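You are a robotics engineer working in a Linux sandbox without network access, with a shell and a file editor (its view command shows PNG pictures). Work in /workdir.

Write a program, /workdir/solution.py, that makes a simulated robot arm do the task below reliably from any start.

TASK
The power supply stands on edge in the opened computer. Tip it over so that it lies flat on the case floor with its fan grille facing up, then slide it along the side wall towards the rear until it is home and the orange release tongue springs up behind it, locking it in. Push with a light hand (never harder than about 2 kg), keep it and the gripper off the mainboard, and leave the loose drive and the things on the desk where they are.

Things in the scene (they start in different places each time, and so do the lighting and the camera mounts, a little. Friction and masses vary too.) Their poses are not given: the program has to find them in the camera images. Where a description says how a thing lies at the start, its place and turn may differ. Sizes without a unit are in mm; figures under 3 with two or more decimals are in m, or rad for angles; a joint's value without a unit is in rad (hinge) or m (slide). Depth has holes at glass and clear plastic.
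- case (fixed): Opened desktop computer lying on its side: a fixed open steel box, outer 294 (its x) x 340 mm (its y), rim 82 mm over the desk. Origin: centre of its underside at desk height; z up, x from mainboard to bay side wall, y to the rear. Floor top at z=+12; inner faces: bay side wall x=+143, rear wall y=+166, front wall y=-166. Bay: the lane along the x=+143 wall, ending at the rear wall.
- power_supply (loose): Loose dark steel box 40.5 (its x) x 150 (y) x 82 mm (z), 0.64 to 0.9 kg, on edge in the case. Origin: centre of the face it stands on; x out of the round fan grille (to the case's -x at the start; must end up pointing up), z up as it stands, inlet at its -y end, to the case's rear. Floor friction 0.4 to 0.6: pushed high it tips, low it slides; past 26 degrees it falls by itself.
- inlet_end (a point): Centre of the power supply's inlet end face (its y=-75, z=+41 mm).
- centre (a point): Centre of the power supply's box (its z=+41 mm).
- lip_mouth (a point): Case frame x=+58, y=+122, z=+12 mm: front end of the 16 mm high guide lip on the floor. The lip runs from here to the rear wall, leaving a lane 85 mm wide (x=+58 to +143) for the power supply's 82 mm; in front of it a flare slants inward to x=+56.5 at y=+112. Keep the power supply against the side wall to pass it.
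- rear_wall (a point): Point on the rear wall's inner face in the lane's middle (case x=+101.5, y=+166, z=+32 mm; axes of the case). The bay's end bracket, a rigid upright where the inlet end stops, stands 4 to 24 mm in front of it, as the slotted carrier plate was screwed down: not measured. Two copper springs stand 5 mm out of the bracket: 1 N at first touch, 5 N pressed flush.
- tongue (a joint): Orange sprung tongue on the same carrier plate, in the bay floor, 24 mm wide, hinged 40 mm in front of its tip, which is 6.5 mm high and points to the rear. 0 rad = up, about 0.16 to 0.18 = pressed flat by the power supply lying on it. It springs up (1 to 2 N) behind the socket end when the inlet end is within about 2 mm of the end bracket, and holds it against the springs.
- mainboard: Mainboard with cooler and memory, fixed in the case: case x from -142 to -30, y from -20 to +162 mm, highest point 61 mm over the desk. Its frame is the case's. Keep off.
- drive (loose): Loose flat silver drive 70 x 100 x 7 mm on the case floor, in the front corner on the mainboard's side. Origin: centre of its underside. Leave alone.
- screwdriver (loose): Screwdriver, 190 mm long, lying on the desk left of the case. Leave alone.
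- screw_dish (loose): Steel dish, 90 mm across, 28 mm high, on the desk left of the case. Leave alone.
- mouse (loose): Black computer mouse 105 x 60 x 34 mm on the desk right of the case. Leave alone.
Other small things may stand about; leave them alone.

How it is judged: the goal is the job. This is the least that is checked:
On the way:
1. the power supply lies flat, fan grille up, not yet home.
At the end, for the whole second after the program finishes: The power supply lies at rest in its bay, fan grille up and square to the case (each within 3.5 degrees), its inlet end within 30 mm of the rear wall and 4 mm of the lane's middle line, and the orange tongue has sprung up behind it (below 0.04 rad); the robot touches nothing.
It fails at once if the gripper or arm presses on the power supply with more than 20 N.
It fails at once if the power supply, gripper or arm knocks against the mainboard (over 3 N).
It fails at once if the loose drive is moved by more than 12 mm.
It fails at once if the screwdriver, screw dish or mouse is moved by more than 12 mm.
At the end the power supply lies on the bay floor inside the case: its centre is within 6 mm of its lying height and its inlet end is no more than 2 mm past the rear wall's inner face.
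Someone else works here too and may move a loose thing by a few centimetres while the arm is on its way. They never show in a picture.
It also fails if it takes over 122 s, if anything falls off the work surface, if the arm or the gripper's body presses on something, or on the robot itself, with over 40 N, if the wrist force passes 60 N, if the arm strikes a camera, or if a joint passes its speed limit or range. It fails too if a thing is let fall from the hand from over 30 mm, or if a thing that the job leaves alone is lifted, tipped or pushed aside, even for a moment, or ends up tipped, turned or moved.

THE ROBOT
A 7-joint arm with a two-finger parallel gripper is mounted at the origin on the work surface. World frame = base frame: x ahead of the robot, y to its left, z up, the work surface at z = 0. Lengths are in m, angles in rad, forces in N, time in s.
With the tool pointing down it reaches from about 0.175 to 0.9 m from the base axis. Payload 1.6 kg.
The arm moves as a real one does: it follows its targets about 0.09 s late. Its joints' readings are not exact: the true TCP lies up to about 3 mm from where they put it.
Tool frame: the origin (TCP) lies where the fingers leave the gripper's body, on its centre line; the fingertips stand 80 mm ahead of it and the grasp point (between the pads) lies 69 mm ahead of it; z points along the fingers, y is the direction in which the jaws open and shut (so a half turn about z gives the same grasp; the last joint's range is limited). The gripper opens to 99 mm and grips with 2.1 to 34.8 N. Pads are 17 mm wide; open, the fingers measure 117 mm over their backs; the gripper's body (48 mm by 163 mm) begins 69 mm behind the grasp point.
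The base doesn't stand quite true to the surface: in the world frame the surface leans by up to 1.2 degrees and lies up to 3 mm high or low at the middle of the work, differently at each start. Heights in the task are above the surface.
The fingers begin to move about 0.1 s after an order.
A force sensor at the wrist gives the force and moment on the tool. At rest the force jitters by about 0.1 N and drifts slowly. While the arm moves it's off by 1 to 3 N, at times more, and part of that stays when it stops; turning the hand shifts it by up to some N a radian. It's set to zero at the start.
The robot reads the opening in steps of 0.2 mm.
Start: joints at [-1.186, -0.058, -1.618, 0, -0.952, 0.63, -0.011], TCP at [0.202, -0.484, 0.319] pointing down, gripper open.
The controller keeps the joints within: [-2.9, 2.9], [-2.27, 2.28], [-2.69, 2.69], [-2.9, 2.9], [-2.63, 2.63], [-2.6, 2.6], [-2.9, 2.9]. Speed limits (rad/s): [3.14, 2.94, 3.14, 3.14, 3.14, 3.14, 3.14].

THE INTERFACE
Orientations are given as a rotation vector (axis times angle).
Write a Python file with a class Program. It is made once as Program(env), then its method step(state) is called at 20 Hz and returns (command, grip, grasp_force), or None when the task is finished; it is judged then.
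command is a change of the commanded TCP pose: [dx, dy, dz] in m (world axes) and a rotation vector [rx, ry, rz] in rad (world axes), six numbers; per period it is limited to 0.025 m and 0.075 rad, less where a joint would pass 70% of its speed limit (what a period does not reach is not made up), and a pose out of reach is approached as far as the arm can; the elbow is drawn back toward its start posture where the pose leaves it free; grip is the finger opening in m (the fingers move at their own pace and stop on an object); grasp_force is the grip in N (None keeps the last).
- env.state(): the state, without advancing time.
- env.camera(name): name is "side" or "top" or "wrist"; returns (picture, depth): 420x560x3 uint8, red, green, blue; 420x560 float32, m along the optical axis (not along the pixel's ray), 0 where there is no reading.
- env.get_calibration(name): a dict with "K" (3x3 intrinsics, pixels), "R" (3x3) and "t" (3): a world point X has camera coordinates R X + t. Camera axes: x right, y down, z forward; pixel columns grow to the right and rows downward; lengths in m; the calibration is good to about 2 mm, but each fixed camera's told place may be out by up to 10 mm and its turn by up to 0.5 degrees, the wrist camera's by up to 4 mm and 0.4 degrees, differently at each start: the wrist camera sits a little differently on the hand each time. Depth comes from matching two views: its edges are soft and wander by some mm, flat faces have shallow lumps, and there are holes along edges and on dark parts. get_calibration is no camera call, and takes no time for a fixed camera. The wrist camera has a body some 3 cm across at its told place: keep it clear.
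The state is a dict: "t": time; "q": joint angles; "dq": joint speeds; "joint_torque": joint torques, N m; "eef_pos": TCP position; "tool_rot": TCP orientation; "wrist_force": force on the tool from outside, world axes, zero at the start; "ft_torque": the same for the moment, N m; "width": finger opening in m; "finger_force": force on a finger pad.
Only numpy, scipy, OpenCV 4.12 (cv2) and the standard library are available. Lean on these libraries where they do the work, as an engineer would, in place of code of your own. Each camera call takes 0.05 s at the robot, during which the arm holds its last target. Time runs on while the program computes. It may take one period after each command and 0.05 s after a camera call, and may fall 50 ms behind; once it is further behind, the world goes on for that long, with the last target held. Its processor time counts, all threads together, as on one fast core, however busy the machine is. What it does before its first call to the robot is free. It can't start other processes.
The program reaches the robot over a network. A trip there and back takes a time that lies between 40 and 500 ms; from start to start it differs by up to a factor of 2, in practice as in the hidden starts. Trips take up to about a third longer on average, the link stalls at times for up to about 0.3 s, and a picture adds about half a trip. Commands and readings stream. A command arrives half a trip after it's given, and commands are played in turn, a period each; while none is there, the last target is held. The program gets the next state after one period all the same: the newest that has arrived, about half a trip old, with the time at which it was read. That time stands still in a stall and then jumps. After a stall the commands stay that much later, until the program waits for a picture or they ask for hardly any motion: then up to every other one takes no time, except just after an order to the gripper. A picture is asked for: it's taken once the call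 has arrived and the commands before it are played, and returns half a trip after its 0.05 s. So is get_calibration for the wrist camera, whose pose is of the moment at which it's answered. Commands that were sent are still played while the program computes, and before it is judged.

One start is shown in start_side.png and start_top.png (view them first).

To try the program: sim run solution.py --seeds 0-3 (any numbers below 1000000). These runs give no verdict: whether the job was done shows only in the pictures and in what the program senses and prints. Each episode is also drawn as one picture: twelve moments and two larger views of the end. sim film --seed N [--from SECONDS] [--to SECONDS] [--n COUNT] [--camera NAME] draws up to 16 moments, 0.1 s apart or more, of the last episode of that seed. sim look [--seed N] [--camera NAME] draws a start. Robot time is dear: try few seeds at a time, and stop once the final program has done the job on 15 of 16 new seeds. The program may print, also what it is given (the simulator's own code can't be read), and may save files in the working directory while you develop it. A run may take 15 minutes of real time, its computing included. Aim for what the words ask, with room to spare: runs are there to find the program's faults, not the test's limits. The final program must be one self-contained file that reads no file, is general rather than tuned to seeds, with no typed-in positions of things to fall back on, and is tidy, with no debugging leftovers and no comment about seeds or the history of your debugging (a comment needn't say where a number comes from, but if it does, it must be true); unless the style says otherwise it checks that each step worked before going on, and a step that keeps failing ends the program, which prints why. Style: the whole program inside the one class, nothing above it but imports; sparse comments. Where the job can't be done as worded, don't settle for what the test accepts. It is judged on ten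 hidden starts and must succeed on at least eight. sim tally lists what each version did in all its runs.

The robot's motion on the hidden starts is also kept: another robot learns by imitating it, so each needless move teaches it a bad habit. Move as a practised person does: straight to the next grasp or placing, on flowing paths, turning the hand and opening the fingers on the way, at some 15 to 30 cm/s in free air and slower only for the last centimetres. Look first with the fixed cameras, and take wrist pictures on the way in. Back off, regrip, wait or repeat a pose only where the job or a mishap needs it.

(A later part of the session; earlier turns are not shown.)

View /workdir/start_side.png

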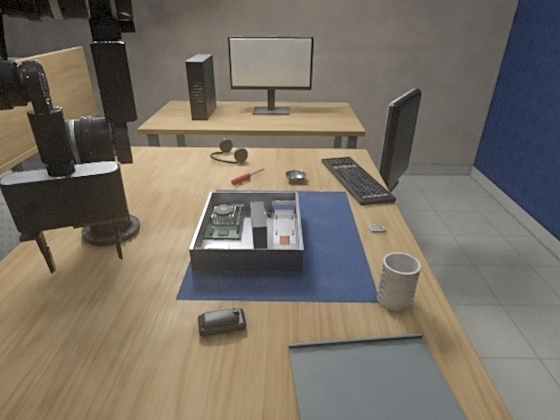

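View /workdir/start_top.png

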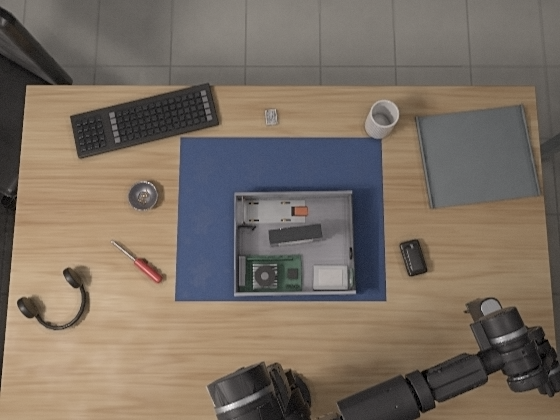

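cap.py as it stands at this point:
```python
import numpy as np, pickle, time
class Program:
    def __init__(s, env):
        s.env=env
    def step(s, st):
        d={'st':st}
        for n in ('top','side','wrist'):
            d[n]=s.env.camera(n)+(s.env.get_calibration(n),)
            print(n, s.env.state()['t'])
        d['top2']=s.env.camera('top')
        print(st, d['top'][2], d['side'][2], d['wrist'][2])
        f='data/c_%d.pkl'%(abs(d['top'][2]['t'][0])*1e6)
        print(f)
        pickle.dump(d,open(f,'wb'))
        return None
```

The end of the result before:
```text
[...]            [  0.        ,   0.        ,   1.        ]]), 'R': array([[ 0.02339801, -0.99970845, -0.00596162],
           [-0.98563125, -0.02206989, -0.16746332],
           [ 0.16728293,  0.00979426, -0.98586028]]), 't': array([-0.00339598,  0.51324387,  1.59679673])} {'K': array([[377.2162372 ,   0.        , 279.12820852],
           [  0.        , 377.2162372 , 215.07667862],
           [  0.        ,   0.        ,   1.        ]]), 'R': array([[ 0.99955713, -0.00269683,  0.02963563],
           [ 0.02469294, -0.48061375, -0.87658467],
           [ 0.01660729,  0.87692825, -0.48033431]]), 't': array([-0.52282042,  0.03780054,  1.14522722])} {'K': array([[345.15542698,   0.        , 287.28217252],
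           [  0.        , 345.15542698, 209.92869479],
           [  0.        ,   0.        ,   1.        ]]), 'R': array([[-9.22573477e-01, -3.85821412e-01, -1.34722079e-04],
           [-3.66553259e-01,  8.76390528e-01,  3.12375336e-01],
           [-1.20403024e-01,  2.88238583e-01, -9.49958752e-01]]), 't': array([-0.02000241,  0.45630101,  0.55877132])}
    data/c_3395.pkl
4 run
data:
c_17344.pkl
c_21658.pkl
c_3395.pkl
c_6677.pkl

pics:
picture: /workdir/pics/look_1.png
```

```bash
cd /workdir; cat > v.py <<'E'
import numpy as np,pickle,cv2
def cloud(dep,c):
    v,u=np.indices(dep.shape);K=c['K']
    P=np.stack([(u-K[0,2])/K[0,0]*dep,(v-K[1,2])/K[1,1]*dep,dep],-1)
    return (P-c['t'])@c['R']
if __name__=='__main__':
  rows=[]
  for f in (6677,21658,17344,3395):
    d=pickle.load(open(f'data/c_{f}.pkl','rb'))
    im,dep,c=d['top'];P=cloud(dep,c)
    z=cv2.applyColorMap(np.clip((P[...,2]+.02)/.13*255,0,255).astype('u1'),cv2.COLORMAP_TURBO);z[dep==0]=0
    s=np.s_[160:320,200:390]
    a=[cv2.resize(x,(570,480),interpolation=cv2.INTER_CUBIC) for x in (im[s][...,::-1],z[s],d['side'][0][150:310,160:350,::-1])]
    rows.append(np.hstack(a))
  cv2.imwrite('pics/a.png',np.vstack(rows))
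  from scipy.spatial.transform import Rotation as R
  c=d['wrist'][2];Rt=R.from_rotvec(d['st']['tool_rot']).as_matrix()
  print(Rt, Rt.T@(-c['R'].T@c['t']-d['st']['eef_pos']), Rt.T@c['R'].T)
E
python3 v.py
```

View /workdir/pics/a.png

View /workdir/pics/look_1.png

```text
[[-3.85550606e-01  9.22686632e-01 -3.31001390e-04]
 [ 9.22686081e-01  3.85550739e-01  1.01194678e-03]
 [ 1.06132760e-03  8.47463196e-05 -9.99999433e-01]] [-0.08328082 -0.01990593 -0.07012981] [[-2.93425523e-04  9.50289705e-01  3.11366970e-01]
 [-9.99999956e-01 -2.94303111e-04 -4.41674750e-05]
 [ 4.96643712e-05 -3.11366969e-01  9.50289750e-01]]
```

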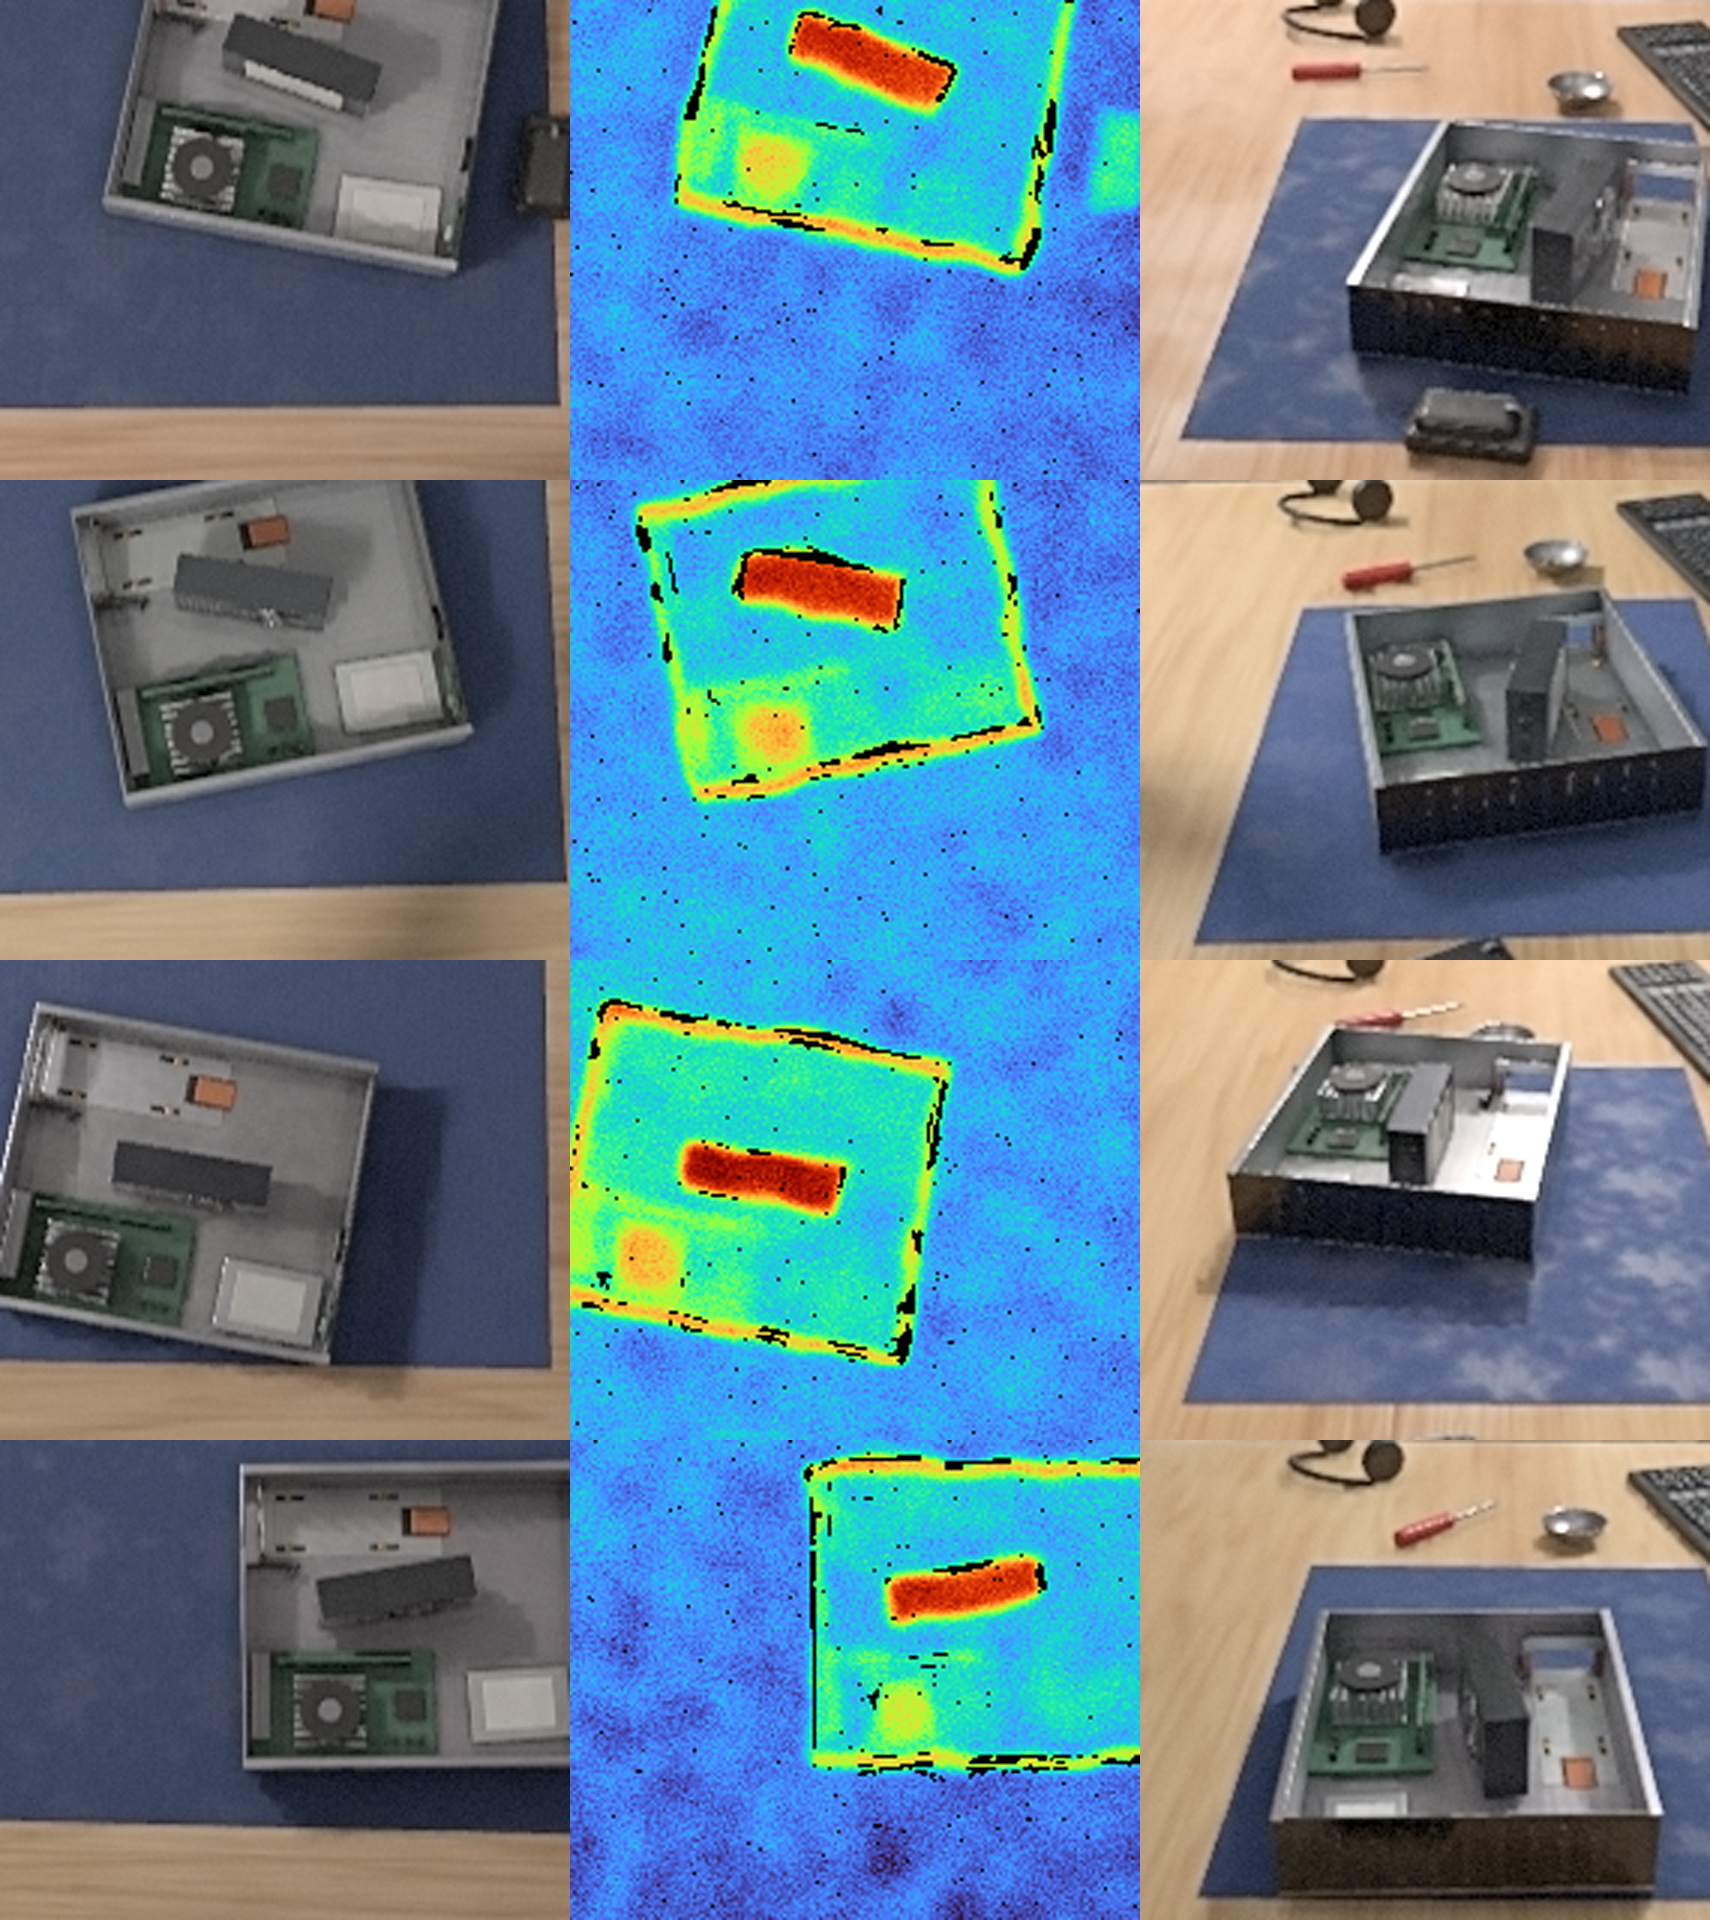

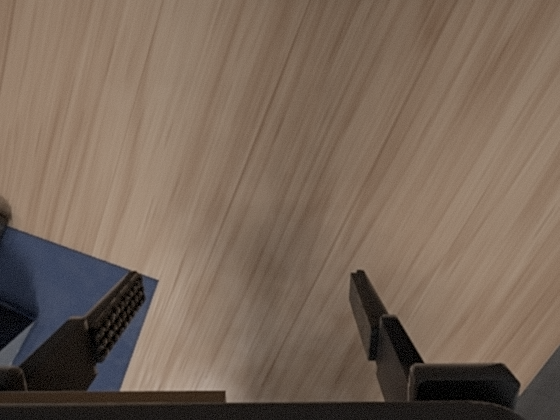

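```bash
cd /workdir; cat > cap.py <<'E'
import numpy as np, pickle, cv2
from scipy.spatial.transform import Rotation as R
class Program:
    def __init__(s, env):
        s.env=env; s.g=s.run()
    def step(s,st):
        s.st=st; return next(s.g,None)
    def go(s,p,r,T):
        n=int(T*20);u=np.linspace(0,1,n+1);u=u*u*(3-2*u);w=(r*s.r.inv()).as_rotvec()
        for du in np.diff(u): yield np.r_[(p-s.p)*du,w*du],0.099,None
        s.p=p;s.r=r
        for i in range(4): yield np.zeros(6),0.099,None
    def shot(s,n): return s.env.camera(n)+(s.env.get_calibration(n),)
    def run(s):
        d={}; s.p=s.st['eef_pos'];s.r=R.from_rotvec(s.st['tool_rot'])
        d['top']=im,dep,c=s.shot('top')
        v,u=np.indices(dep.shape);K=c['K']
        P=(np.stack([(u-K[0,2])/K[0,0]*dep,(v-K[1,2])/K[1,1]*dep,dep],-1)-c['t'])@c['R']
        m=((P[...,2]>.07)&(P[...,2]<.12)&(P[...,0]>.3)&(P[...,0]<.7)&(abs(P[...,1])<.25)).astype('u1')
        m=cv2.erode(m,np.ones((7,7)))
        q=np.median(P[m>0],0);print(q)
        r=R.from_matrix([[-1,0,0],[0,1,0],[0,0,-1]])
        yield from s.go(np.r_[q[0]-.03,q[1],.27],R.from_rotvec([0,-.15,0])*r,3)
        d['w1']=s.shot('wrist');d['s1']=s.env.state();print(s.p,d['s1'])
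        yield from s.go(np.r_[q[0]-.06,q[1],.20],R.from_rotvec([0,-.25,0])*r,.8)
        d['w2']=s.shot('wrist');d['s2']=s.env.state();print(s.p,d['s2'])
        d['top2']=s.shot('top')
        f='data/d_%d.pkl'%(abs(d['top'][2]['t'][0])*1e6);print(f)
        pickle.dump(d,open(f,'wb'))
E
sim run cap.py --seeds 0-5
cat > v2.py <<'E'
from v import *
import glob,os
rows=[]
for f in sorted(glob.glob('data/d_*'),key=os.path.getmtime)[:3]:
    d=pickle.load(open(f,'rb'));a=[]
    for k in('w1','w2'):
        im,dep,c=d[k];P=cloud(dep,c)
        z=cv2.applyColorMap(np.clip((P[...,2]+.02)/.13*255,0,255).astype('u1'),cv2.COLORMAP_TURBO);z[dep==0]=0
        a+=[im[...,::-1],z]
    rows.append(np.hstack(a))
cv2.imwrite('pics/a.png',np.vstack(rows))
E
python3 v2.py
```

View /workdir/pics/a.png

```text
seed 0: ran (8.44 s)
  peaks (forces smoothed over 0.04 s; joint_speed as a share of its limit): {'wrist_N': 0.88, 'joint_speed': 0.19}
  printed:
    [ 0.60567389 -0.06087483  0.09475098]
    [ 0.57567389 -0.06087483  0.27      ] {'t': 4.5417, 'q': array([-0.12670957,  0.00572364, -1.66517135,  0.0195613 , -0.8327517 ,
            0.48805375, -0.13001451]), 'dq': array([-0.00025254, -0.00171991, -0.00041475, -0.00015917,  0.00016438,
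            0.00028954,  0.00025473]), 'joint_torque': array([  0.49363272, -22.93155684,  20.88469379,  -0.99378724,
             2.08739023,  -0.10198216,  -0.05280739]), 'eef_pos': array([ 0.57579789, -0.06126261,  0.27052148]), 'tool_rot': array([ 1.66577312e-04,  2.99047035e+00, -9.77636013e-05]), 'wrist_force': array([-1.05841034, -0.35402604, -0.102109  ]), 'ft_torque': array([-0.0036877 ,  0.11579939, -0.0059394 ]), 'finger_force': 0.0, 'width': 0.09899999999999999}
    [ 0.54567389 -0.06087483  0.2       ] {'t': 6.475, 'q': array([-0.14334812, -0.07707171, -1.8926353 ,  0.04020282, -0.7740631 ,
            0.30296448, -0.15797367]), 'dq': array([-3.60994050e-04,  4.63657757e-04, -1.67227145e-03,  7.45659496e-04,
           -8.40391931e-04, -8.86047650e-05,  5.74186978e-05]), 'joint_torque': array([-2.03887762e+00, -1.64685002e+01,  1.92722476e+01,  3.00668952e-04,
            1.81589327e+00, -5.89954335e-01, -5.03558156e-02]), 'eef_pos': array([ 0.54612301, -0.06125807,  0.20076723]), 'tool_rot': array([-1.87455653e-07,  2.88980536e+00, -2.96257244e-04]), 'wrist_force': array([-0.85917645,  0.01601423,  0.00913318]), 'ft_torque': array([-0.00383745,  0.17885638, -0.00145276]), 'finger_force': 0.0, 'width': 0.09899999999999999}
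    data/d_6677.pkl
seed 1: ran (8.21 s)
  peaks (forces smoothed over 0.04 s; joint_speed as a share of its limit): {'wrist_N': 0.64, 'joint_speed': 0.22}
  printed:
    [0.55885348 0.01411714 0.09683887]
    [0.52885348 0.01411714 0.27      ] {'t': 4.3833, 'q': array([ 0.01667198, -0.12489635, -1.78515102, -0.0026935 , -0.87689402,
            0.45380454,  0.01728949]), 'dq': array([ 4.78473174e-04,  1.49226580e-03,  1.38454426e-03, -1.18346126e-03,
           -1.10310400e-05, -1.04746743e-04, -1.05204075e-03]), 'joint_torque': array([  0.84261248, -15.37387626,  22.53705491,  -0.96068792,
             2.07043989,  -0.08427391,  -0.06233155]), 'eef_pos': array([0.52883544, 0.01391329, 0.27022926]), 'tool_rot': array([ 2.60851809e-04,  2.99092986e+00, -1.51778183e-04]), 'wrist_force': array([0.17553114, 0.71334816, 0.03211403]), 'ft_torque': array([ 0.00276569,  0.08272782, -0.01320916]), 'finger_force': 0.0, 'width': 0.09899999999999999}
    [0.49885348 0.01411714 0.2       ] {'t': 6.25, 'q': array([ 0.01941533, -0.21515775, -2.01236533, -0.00549543, -0.81997652,
            0.27371449,  0.02128801]), 'dq': array([-6.35100389e-04, -1.25201385e-03,  3.38294961e-04, -6.30075488e-07,
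           -1.53243936e-03,  6.93740219e-04,  6.59822680e-04]), 'joint_torque': array([  1.46665808, -11.34222397,  21.97008248,  -0.96463836,
             1.95211017,  -0.55504746,   0.05632698]), 'eef_pos': array([0.49914686, 0.01403615, 0.20021406]), 'tool_rot': array([-5.16657313e-05,  2.89084593e+00, -1.01303316e-04]), 'wrist_force': array([0.00694024, 0.69047719, 0.29887111]), 'ft_torque': array([ 0.00400337,  0.14973446, -0.00743876]), 'finger_force': 0.0, 'width': 0.09899999999999999}
    data/d_21658.pkl
seed 2: ran (8.06 s)
  peaks (forces smoothed over 0.04 s; joint_speed as a share of its limit): {'wrist_N': 1.39, 'joint_speed': 0.25}
  printed:
    [0.46763347 0.05088573 0.10385913]
    [0.43763347 0.05088573 0.27      ] {'t': 4.2917, 'q': array([ 0.11429378, -0.3686362 , -1.97566547, -0.01753161, -0.9744737 ,
            0.40964472,  0.11638483]), 'dq': array([-0.0006002 ,  0.00090395,  0.0024888 ,  0.00040151,  0.0006469 ,
           -0.00129972,  0.00115313]), 'joint_torque': array([-0.07710495, -8.19168706, 22.41411168, -1.14219643,  1.89416628,
           -0.34726513,  0.06285235]), 'eef_pos': array([0.43772419, 0.05051203, 0.27059603]), 'tool_rot': array([ 2.02606195e-04,  2.99014414e+00, -1.50993296e-05]), 'wrist_force': array([-0.04573307,  0.16928765, -0.03999041]), 'ft_torque': array([-0.00138658,  0.09017794, -0.00067807]), 'finger_force': 0.0, 'width': 0.09899999999999999}
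    [0.40763347 0.05088573 0.2       ] {'t': 6.1, 'q': array([ 0.13642236, -0.48302384, -2.20343232, -0.03677962, -0.931875  ,
            0.24030201,  0.14643721]), 'dq': array([ 0.0010837 ,  0.00125602, -0.00263764,  0.00168821,  0.00054631,
           -0.00036528, -0.00086268]), 'joint_torque': array([ 1.04287068, -6.20281463, 19.83642724, -1.12899061,  1.65916155,
           -0.57924661,  0.05179124]), 'eef_pos': array([0.40812755, 0.05061852, 0.20066208]), 'tool_rot': array([-2.88347625e-05,  2.89009684e+00, -6.95421355e-05]), 'wrist_force': array([0.03453636, 0.17670425, 0.26472125]), 'ft_torque': array([ 0.00242777,  0.14832165, -0.00182451]), 'finger_force': 0.0, 'width': 0.09899999999999999}
    data/d_17344.pkl
seed 3: ran (8.68 s)
  peaks (forces smoothed over 0.04 s; joint_speed as a share of its limit): {'wrist_N': 1.02, 'joint_speed': 0.16}
  printed:
    [ 0.50272908 -0.11382611  0.09552611]
    [ 0.47272908 -0.11382611  0.27      ] {'t': 4.5833, 'q': array([-0.27680815, -0.23702224, -1.87673102,  0.04200309, -0.92314983,
            0.43349287, -0.28258067]), 'dq': array([-0.00154687, -0.00217962,  0.00063266,  0.00163346, -0.00158993,
           -0.0006122 , -0.00089431]), 'joint_torque': array([  1.2111772 , -14.80790424,  22.40743704,  -0.88207477,
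             1.88414645,  -0.27651996,  -0.05083029]), 'eef_pos': array([ 0.47280485, -0.11422646,  0.27041329]), 'tool_rot': array([ 2.52679441e-04,  2.99052672e+00, -1.30849441e-04]), 'wrist_force': array([-0.41803092, -0.06446361, -0.03890781]), 'ft_torque': array([-0.00547179,  0.08665117,  0.00904296]), 'finger_force': 0.0, 'width': 0.09899999999999999}
    [ 0.44272908 -0.11382611  0.2       ] {'t': 6.6083, 'q': array([-0.32206353, -0.33192659, -2.09960379,  0.08668747, -0.87164741,
            0.26457124, -0.34918257]), 'dq': array([-0.00318916, -0.001298  , -0.00177429, -0.00038685,  0.00247214,
            0.00092125,  0.00030427]), 'joint_torque': array([-0.89364726, -8.30419573, 19.40562537,  0.1557842 ,  1.63335689,
           -0.52906739, -0.05658674]), 'eef_pos': array([ 0.44311852, -0.11425596,  0.20064869]), 'tool_rot': array([ 6.97083145e-06,  2.89010271e+00, -3.62913529e-04]), 'wrist_force': array([-0.31882829,  0.11043102, -0.23613052]), 'ft_torque': array([-0.00316865,  0.14885636, -0.0024319 ]), 'finger_force': 0.0, 'width': 0.09899999999999999}
    data/d_3395.pkl
seed 4: ran (8.11 s)
  peaks (forces smoothed over 0.04 s; joint_speed as a share of its limit): {'wrist_N': 1.04, 'joint_speed': 0.28}
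  printed:
    [0.49670425 0.10983668 0.08666126]
    [0.46670425 0.10983668 0.27      ] {'t': 4.3417, 'q': array([ 0.24255131, -0.25707181, -1.89325958, -0.03706043, -0.92820214,
            0.43002659,  0.24788707]), 'dq': array([-0.00063361,  0.00244979,  0.00130947,  0.00019749,  0.00082924,
            0.0011421 ,  0.00177047]), 'joint_torque': array([ 0.34989139, -9.9555238 , 22.46641666, -1.14688518,  1.99478474,
           -0.07103387,  0.07000835]), 'eef_pos': array([0.46678906, 0.10943224, 0.27077318]), 'tool_rot': array([2.79818360e-04, 2.98991748e+00, 1.32521734e-04]), 'wrist_force': array([ 0.46725766, -0.10191253, -0.0226339 ]), 'ft_torque': array([-0.0005367 ,  0.0762137 , -0.00999234]), 'finger_force': 0.0, 'width': 0.09899999999999999}
    [0.43670425 0.10983668 0.2       ] {'t': 6.1917, 'q': array([ 0.28366533, -0.35271482, -2.1171488 , -0.07675467, -0.87707993,
            0.25943344,  0.30736527]), 'dq': array([-0.00039229, -0.0007045 ,  0.00080504,  0.0016255 ,  0.00115497,
           -0.00060679,  0.00017951]), 'joint_torque': array([-0.53968678, -6.92477914, 20.0989442 , -1.21180057,  1.77903105,
           -0.59978032,  0.05999306]), 'eef_pos': array([0.43706409, 0.10968636, 0.20060661]), 'tool_rot': array([-2.70606066e-04,  2.89018582e+00,  6.15536212e-05]), 'wrist_force': array([ 0.23792405, -0.1692224 ,  0.00471007]), 'ft_torque': array([-0.00611939,  0.13448097, -0.00933091]), 'finger_force': 0.0, 'width': 0.09899999999999999}
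    data/d_3315.pkl
seed 5: ran (7.97 s)
  peaks (forces smoothed over 0.04 s; joint_speed as a share of its limit): {'wrist_N': 1.19, 'joint_speed': 0.18}
  printed:
    [ 0.48795638 -0.06470943  0.09214273]
    [ 0.45795638 -0.06470943  0.27      ] {'t': 4.3917, 'q': array([-0.17228152, -0.30520542, -1.92934595,  0.02620575, -0.94893021,
            0.41966666, -0.17545956]), 'dq': array([ 0.00119124,  0.00139307, -0.00012112,  0.00033226, -0.00058079,
           -0.00121173, -0.00072874]), 'joint_torque': array([ -0.1575102 , -11.842969  ,  22.43942953,  -0.95508891,
             1.94454857,  -0.34631084,  -0.05691655]), 'eef_pos': array([ 0.45805152, -0.06512508,  0.27043259]), 'tool_rot': array([ 2.55198669e-04,  2.99048952e+00, -1.88733300e-04]), 'wrist_force': array([-0.42760909, -0.37030334,  0.11248366]), 'ft_torque': array([-0.0338307,  0.1066554, -0.0224453]), 'finger_force': 0.0, 'width': 0.09899999999999999}
    [ 0.42795638 -0.06470943  0.2       ] {'t': 6.0917, 'q': array([-0.20282208, -0.41160446, -2.15586436,  0.05469792, -0.90152005,
            0.24993558, -0.21895859]), 'dq': array([ 5.14839103e-06,  3.58547331e-04, -4.54774723e-04,  1.14908724e-03,
           -1.24335761e-03,  9.52171808e-04, -5.60158371e-04]), 'joint_torque': array([-1.57076638, -5.33106976, 22.0107975 ,  0.02773338,  1.78945178,
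           -0.59416402, -0.06026135]), 'eef_pos': array([ 0.428331  , -0.06509185,  0.20058313]), 'tool_rot': array([-5.07545971e-05,  2.89024742e+00, -2.52696387e-04]), 'wrist_force': array([-0.27507799, -0.32287559, -0.28818499]), 'ft_torque': array([-0.01756548,  0.16495414, -0.01994872]), 'finger_force': 0.0, 'width': 0.09899999999999999}
    data/d_255.pkl
seed 0 drawn, picture: /workdir/pics/film_10_0.png
seed 1 drawn, picture: /workdir/pics/film_10_1.png
seed 2 drawn, picture: /workdir/pics/film_10_2.png
seed 3 drawn, picture: /workdir/pics/film_10_3.png
seed 4 drawn, picture: /workdir/pics/film_10_4.png
seed 5 drawn, picture: /workdir/pics/film_10_5.png
6 run
```

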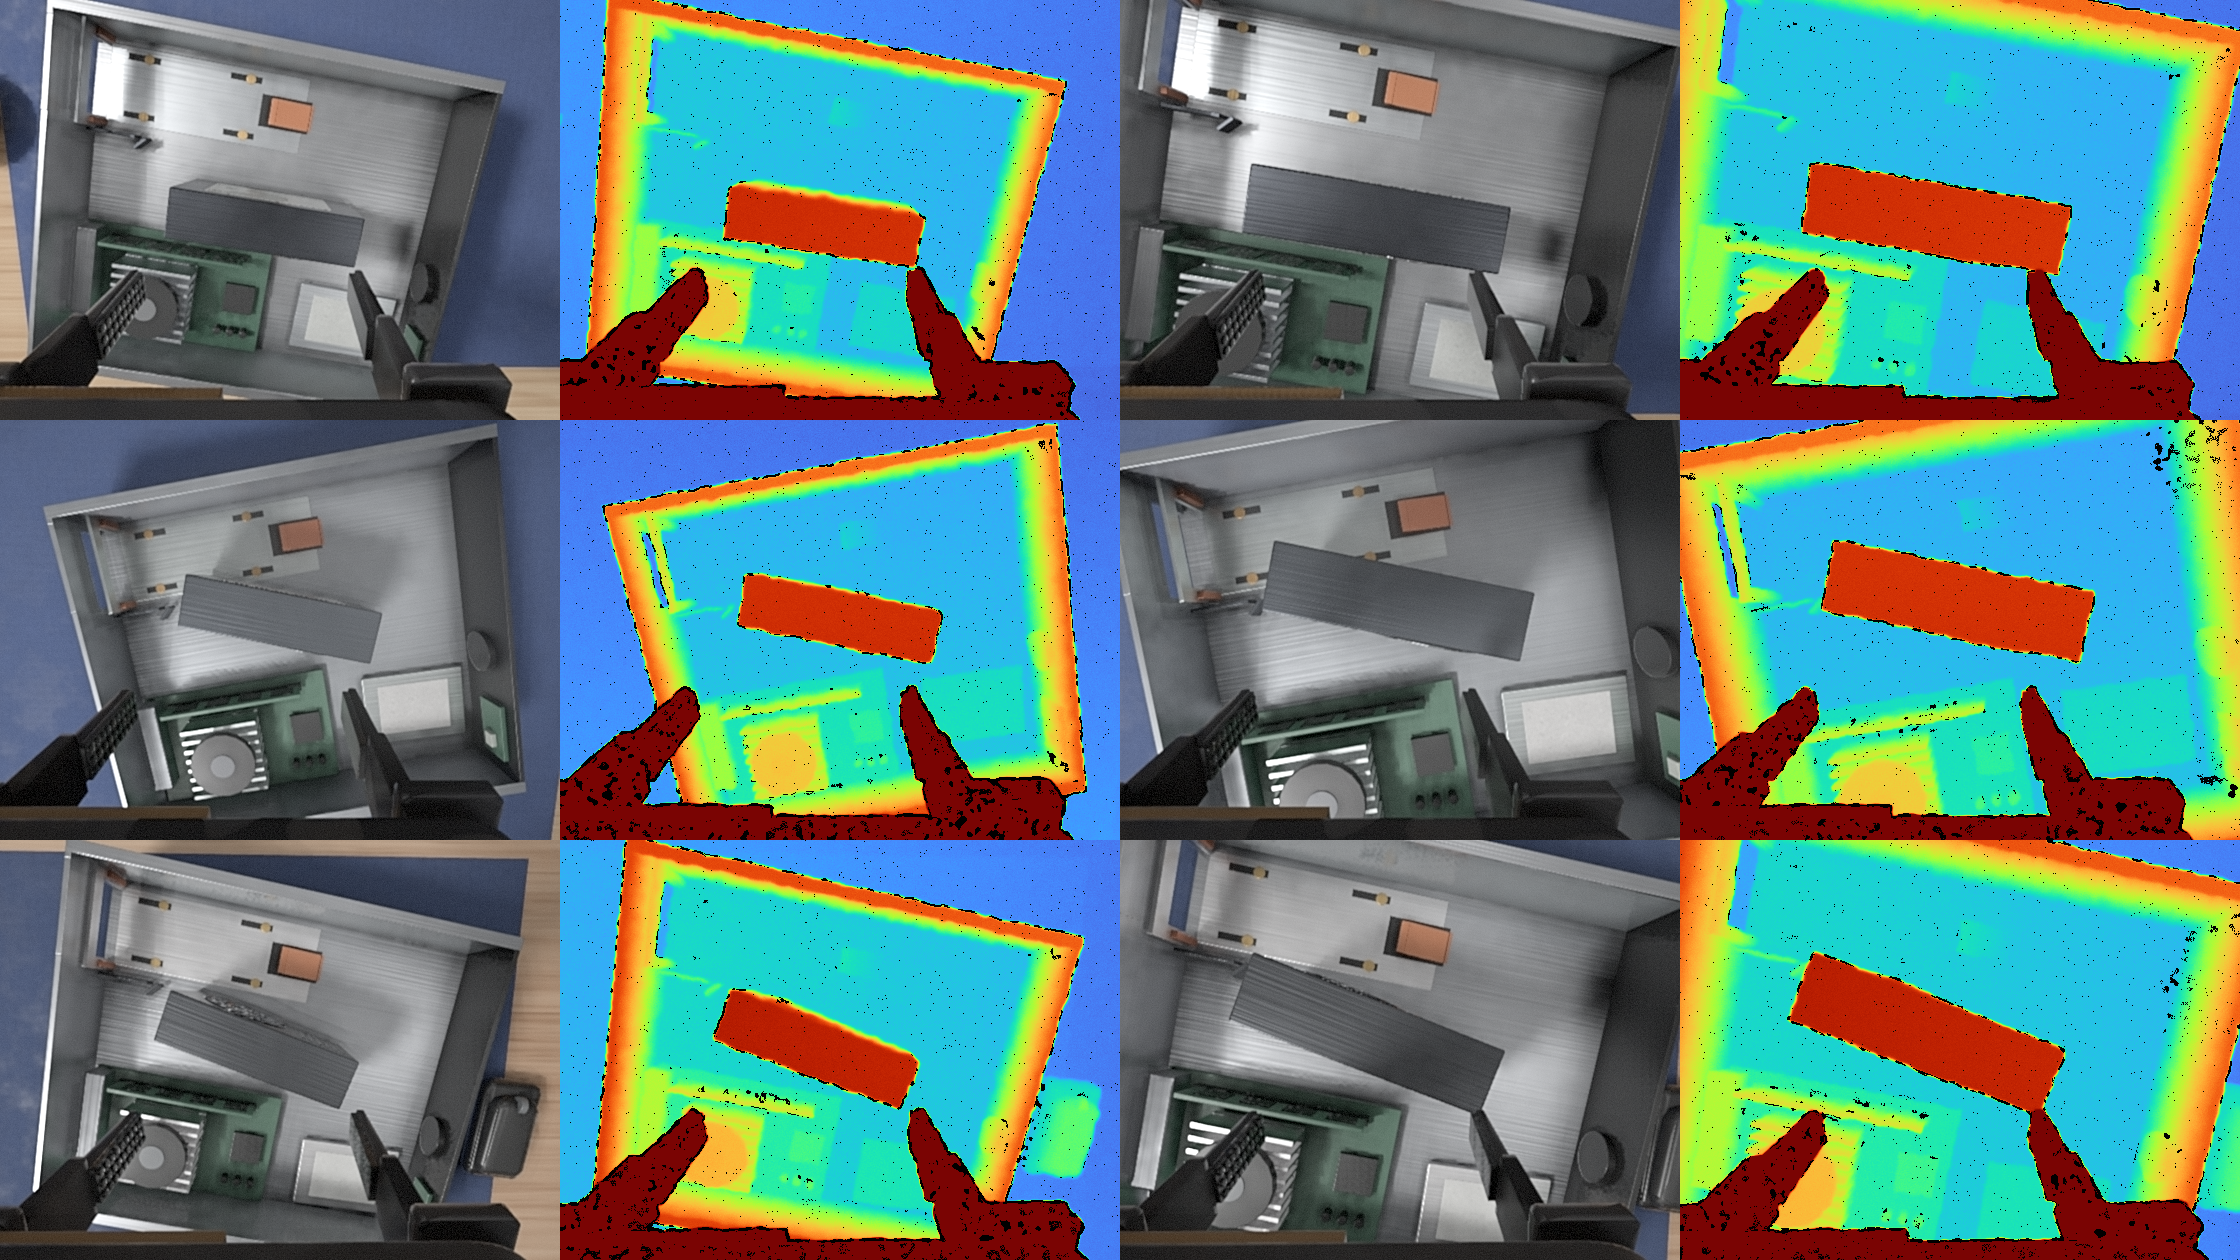

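```bash
cd /workdir; cat > v3.py <<'E'
from v import *
rows=[]
for f,q in ((6677,[.605,-.061]),(21658,[.559,.014]),(17344,[.468,.051]),(3395,[.503,-.114])):
    d=pickle.load(open(f'data/d_{f}.pkl','rb'));e=pickle.load(open(f'data/c_{f}.pkl','rb'));a=[]
    for (im,dep,c),h in ((d['top'],45),(e['side'],45),(d['w1'],130)):
        p=c['K']@(c['R']@np.r_[q,.06]+c['t']);p=p[:2]/p[2]
        x=cv2.getRectSubPix(im,(2*h,int(1.4*h)),tuple(p))
        x=(255*(x/255)**.7).astype('u1')
        a.append(cv2.resize(x[...,::-1],(640,448),interpolation=cv2.INTER_CUBIC))
    rows.append(np.hstack(a))
cv2.imwrite('pics/a.png',np.vstack(rows))
E
python3 v3.py
```

View /workdir/pics/a.png

View /workdir/pics/film_10_0.png

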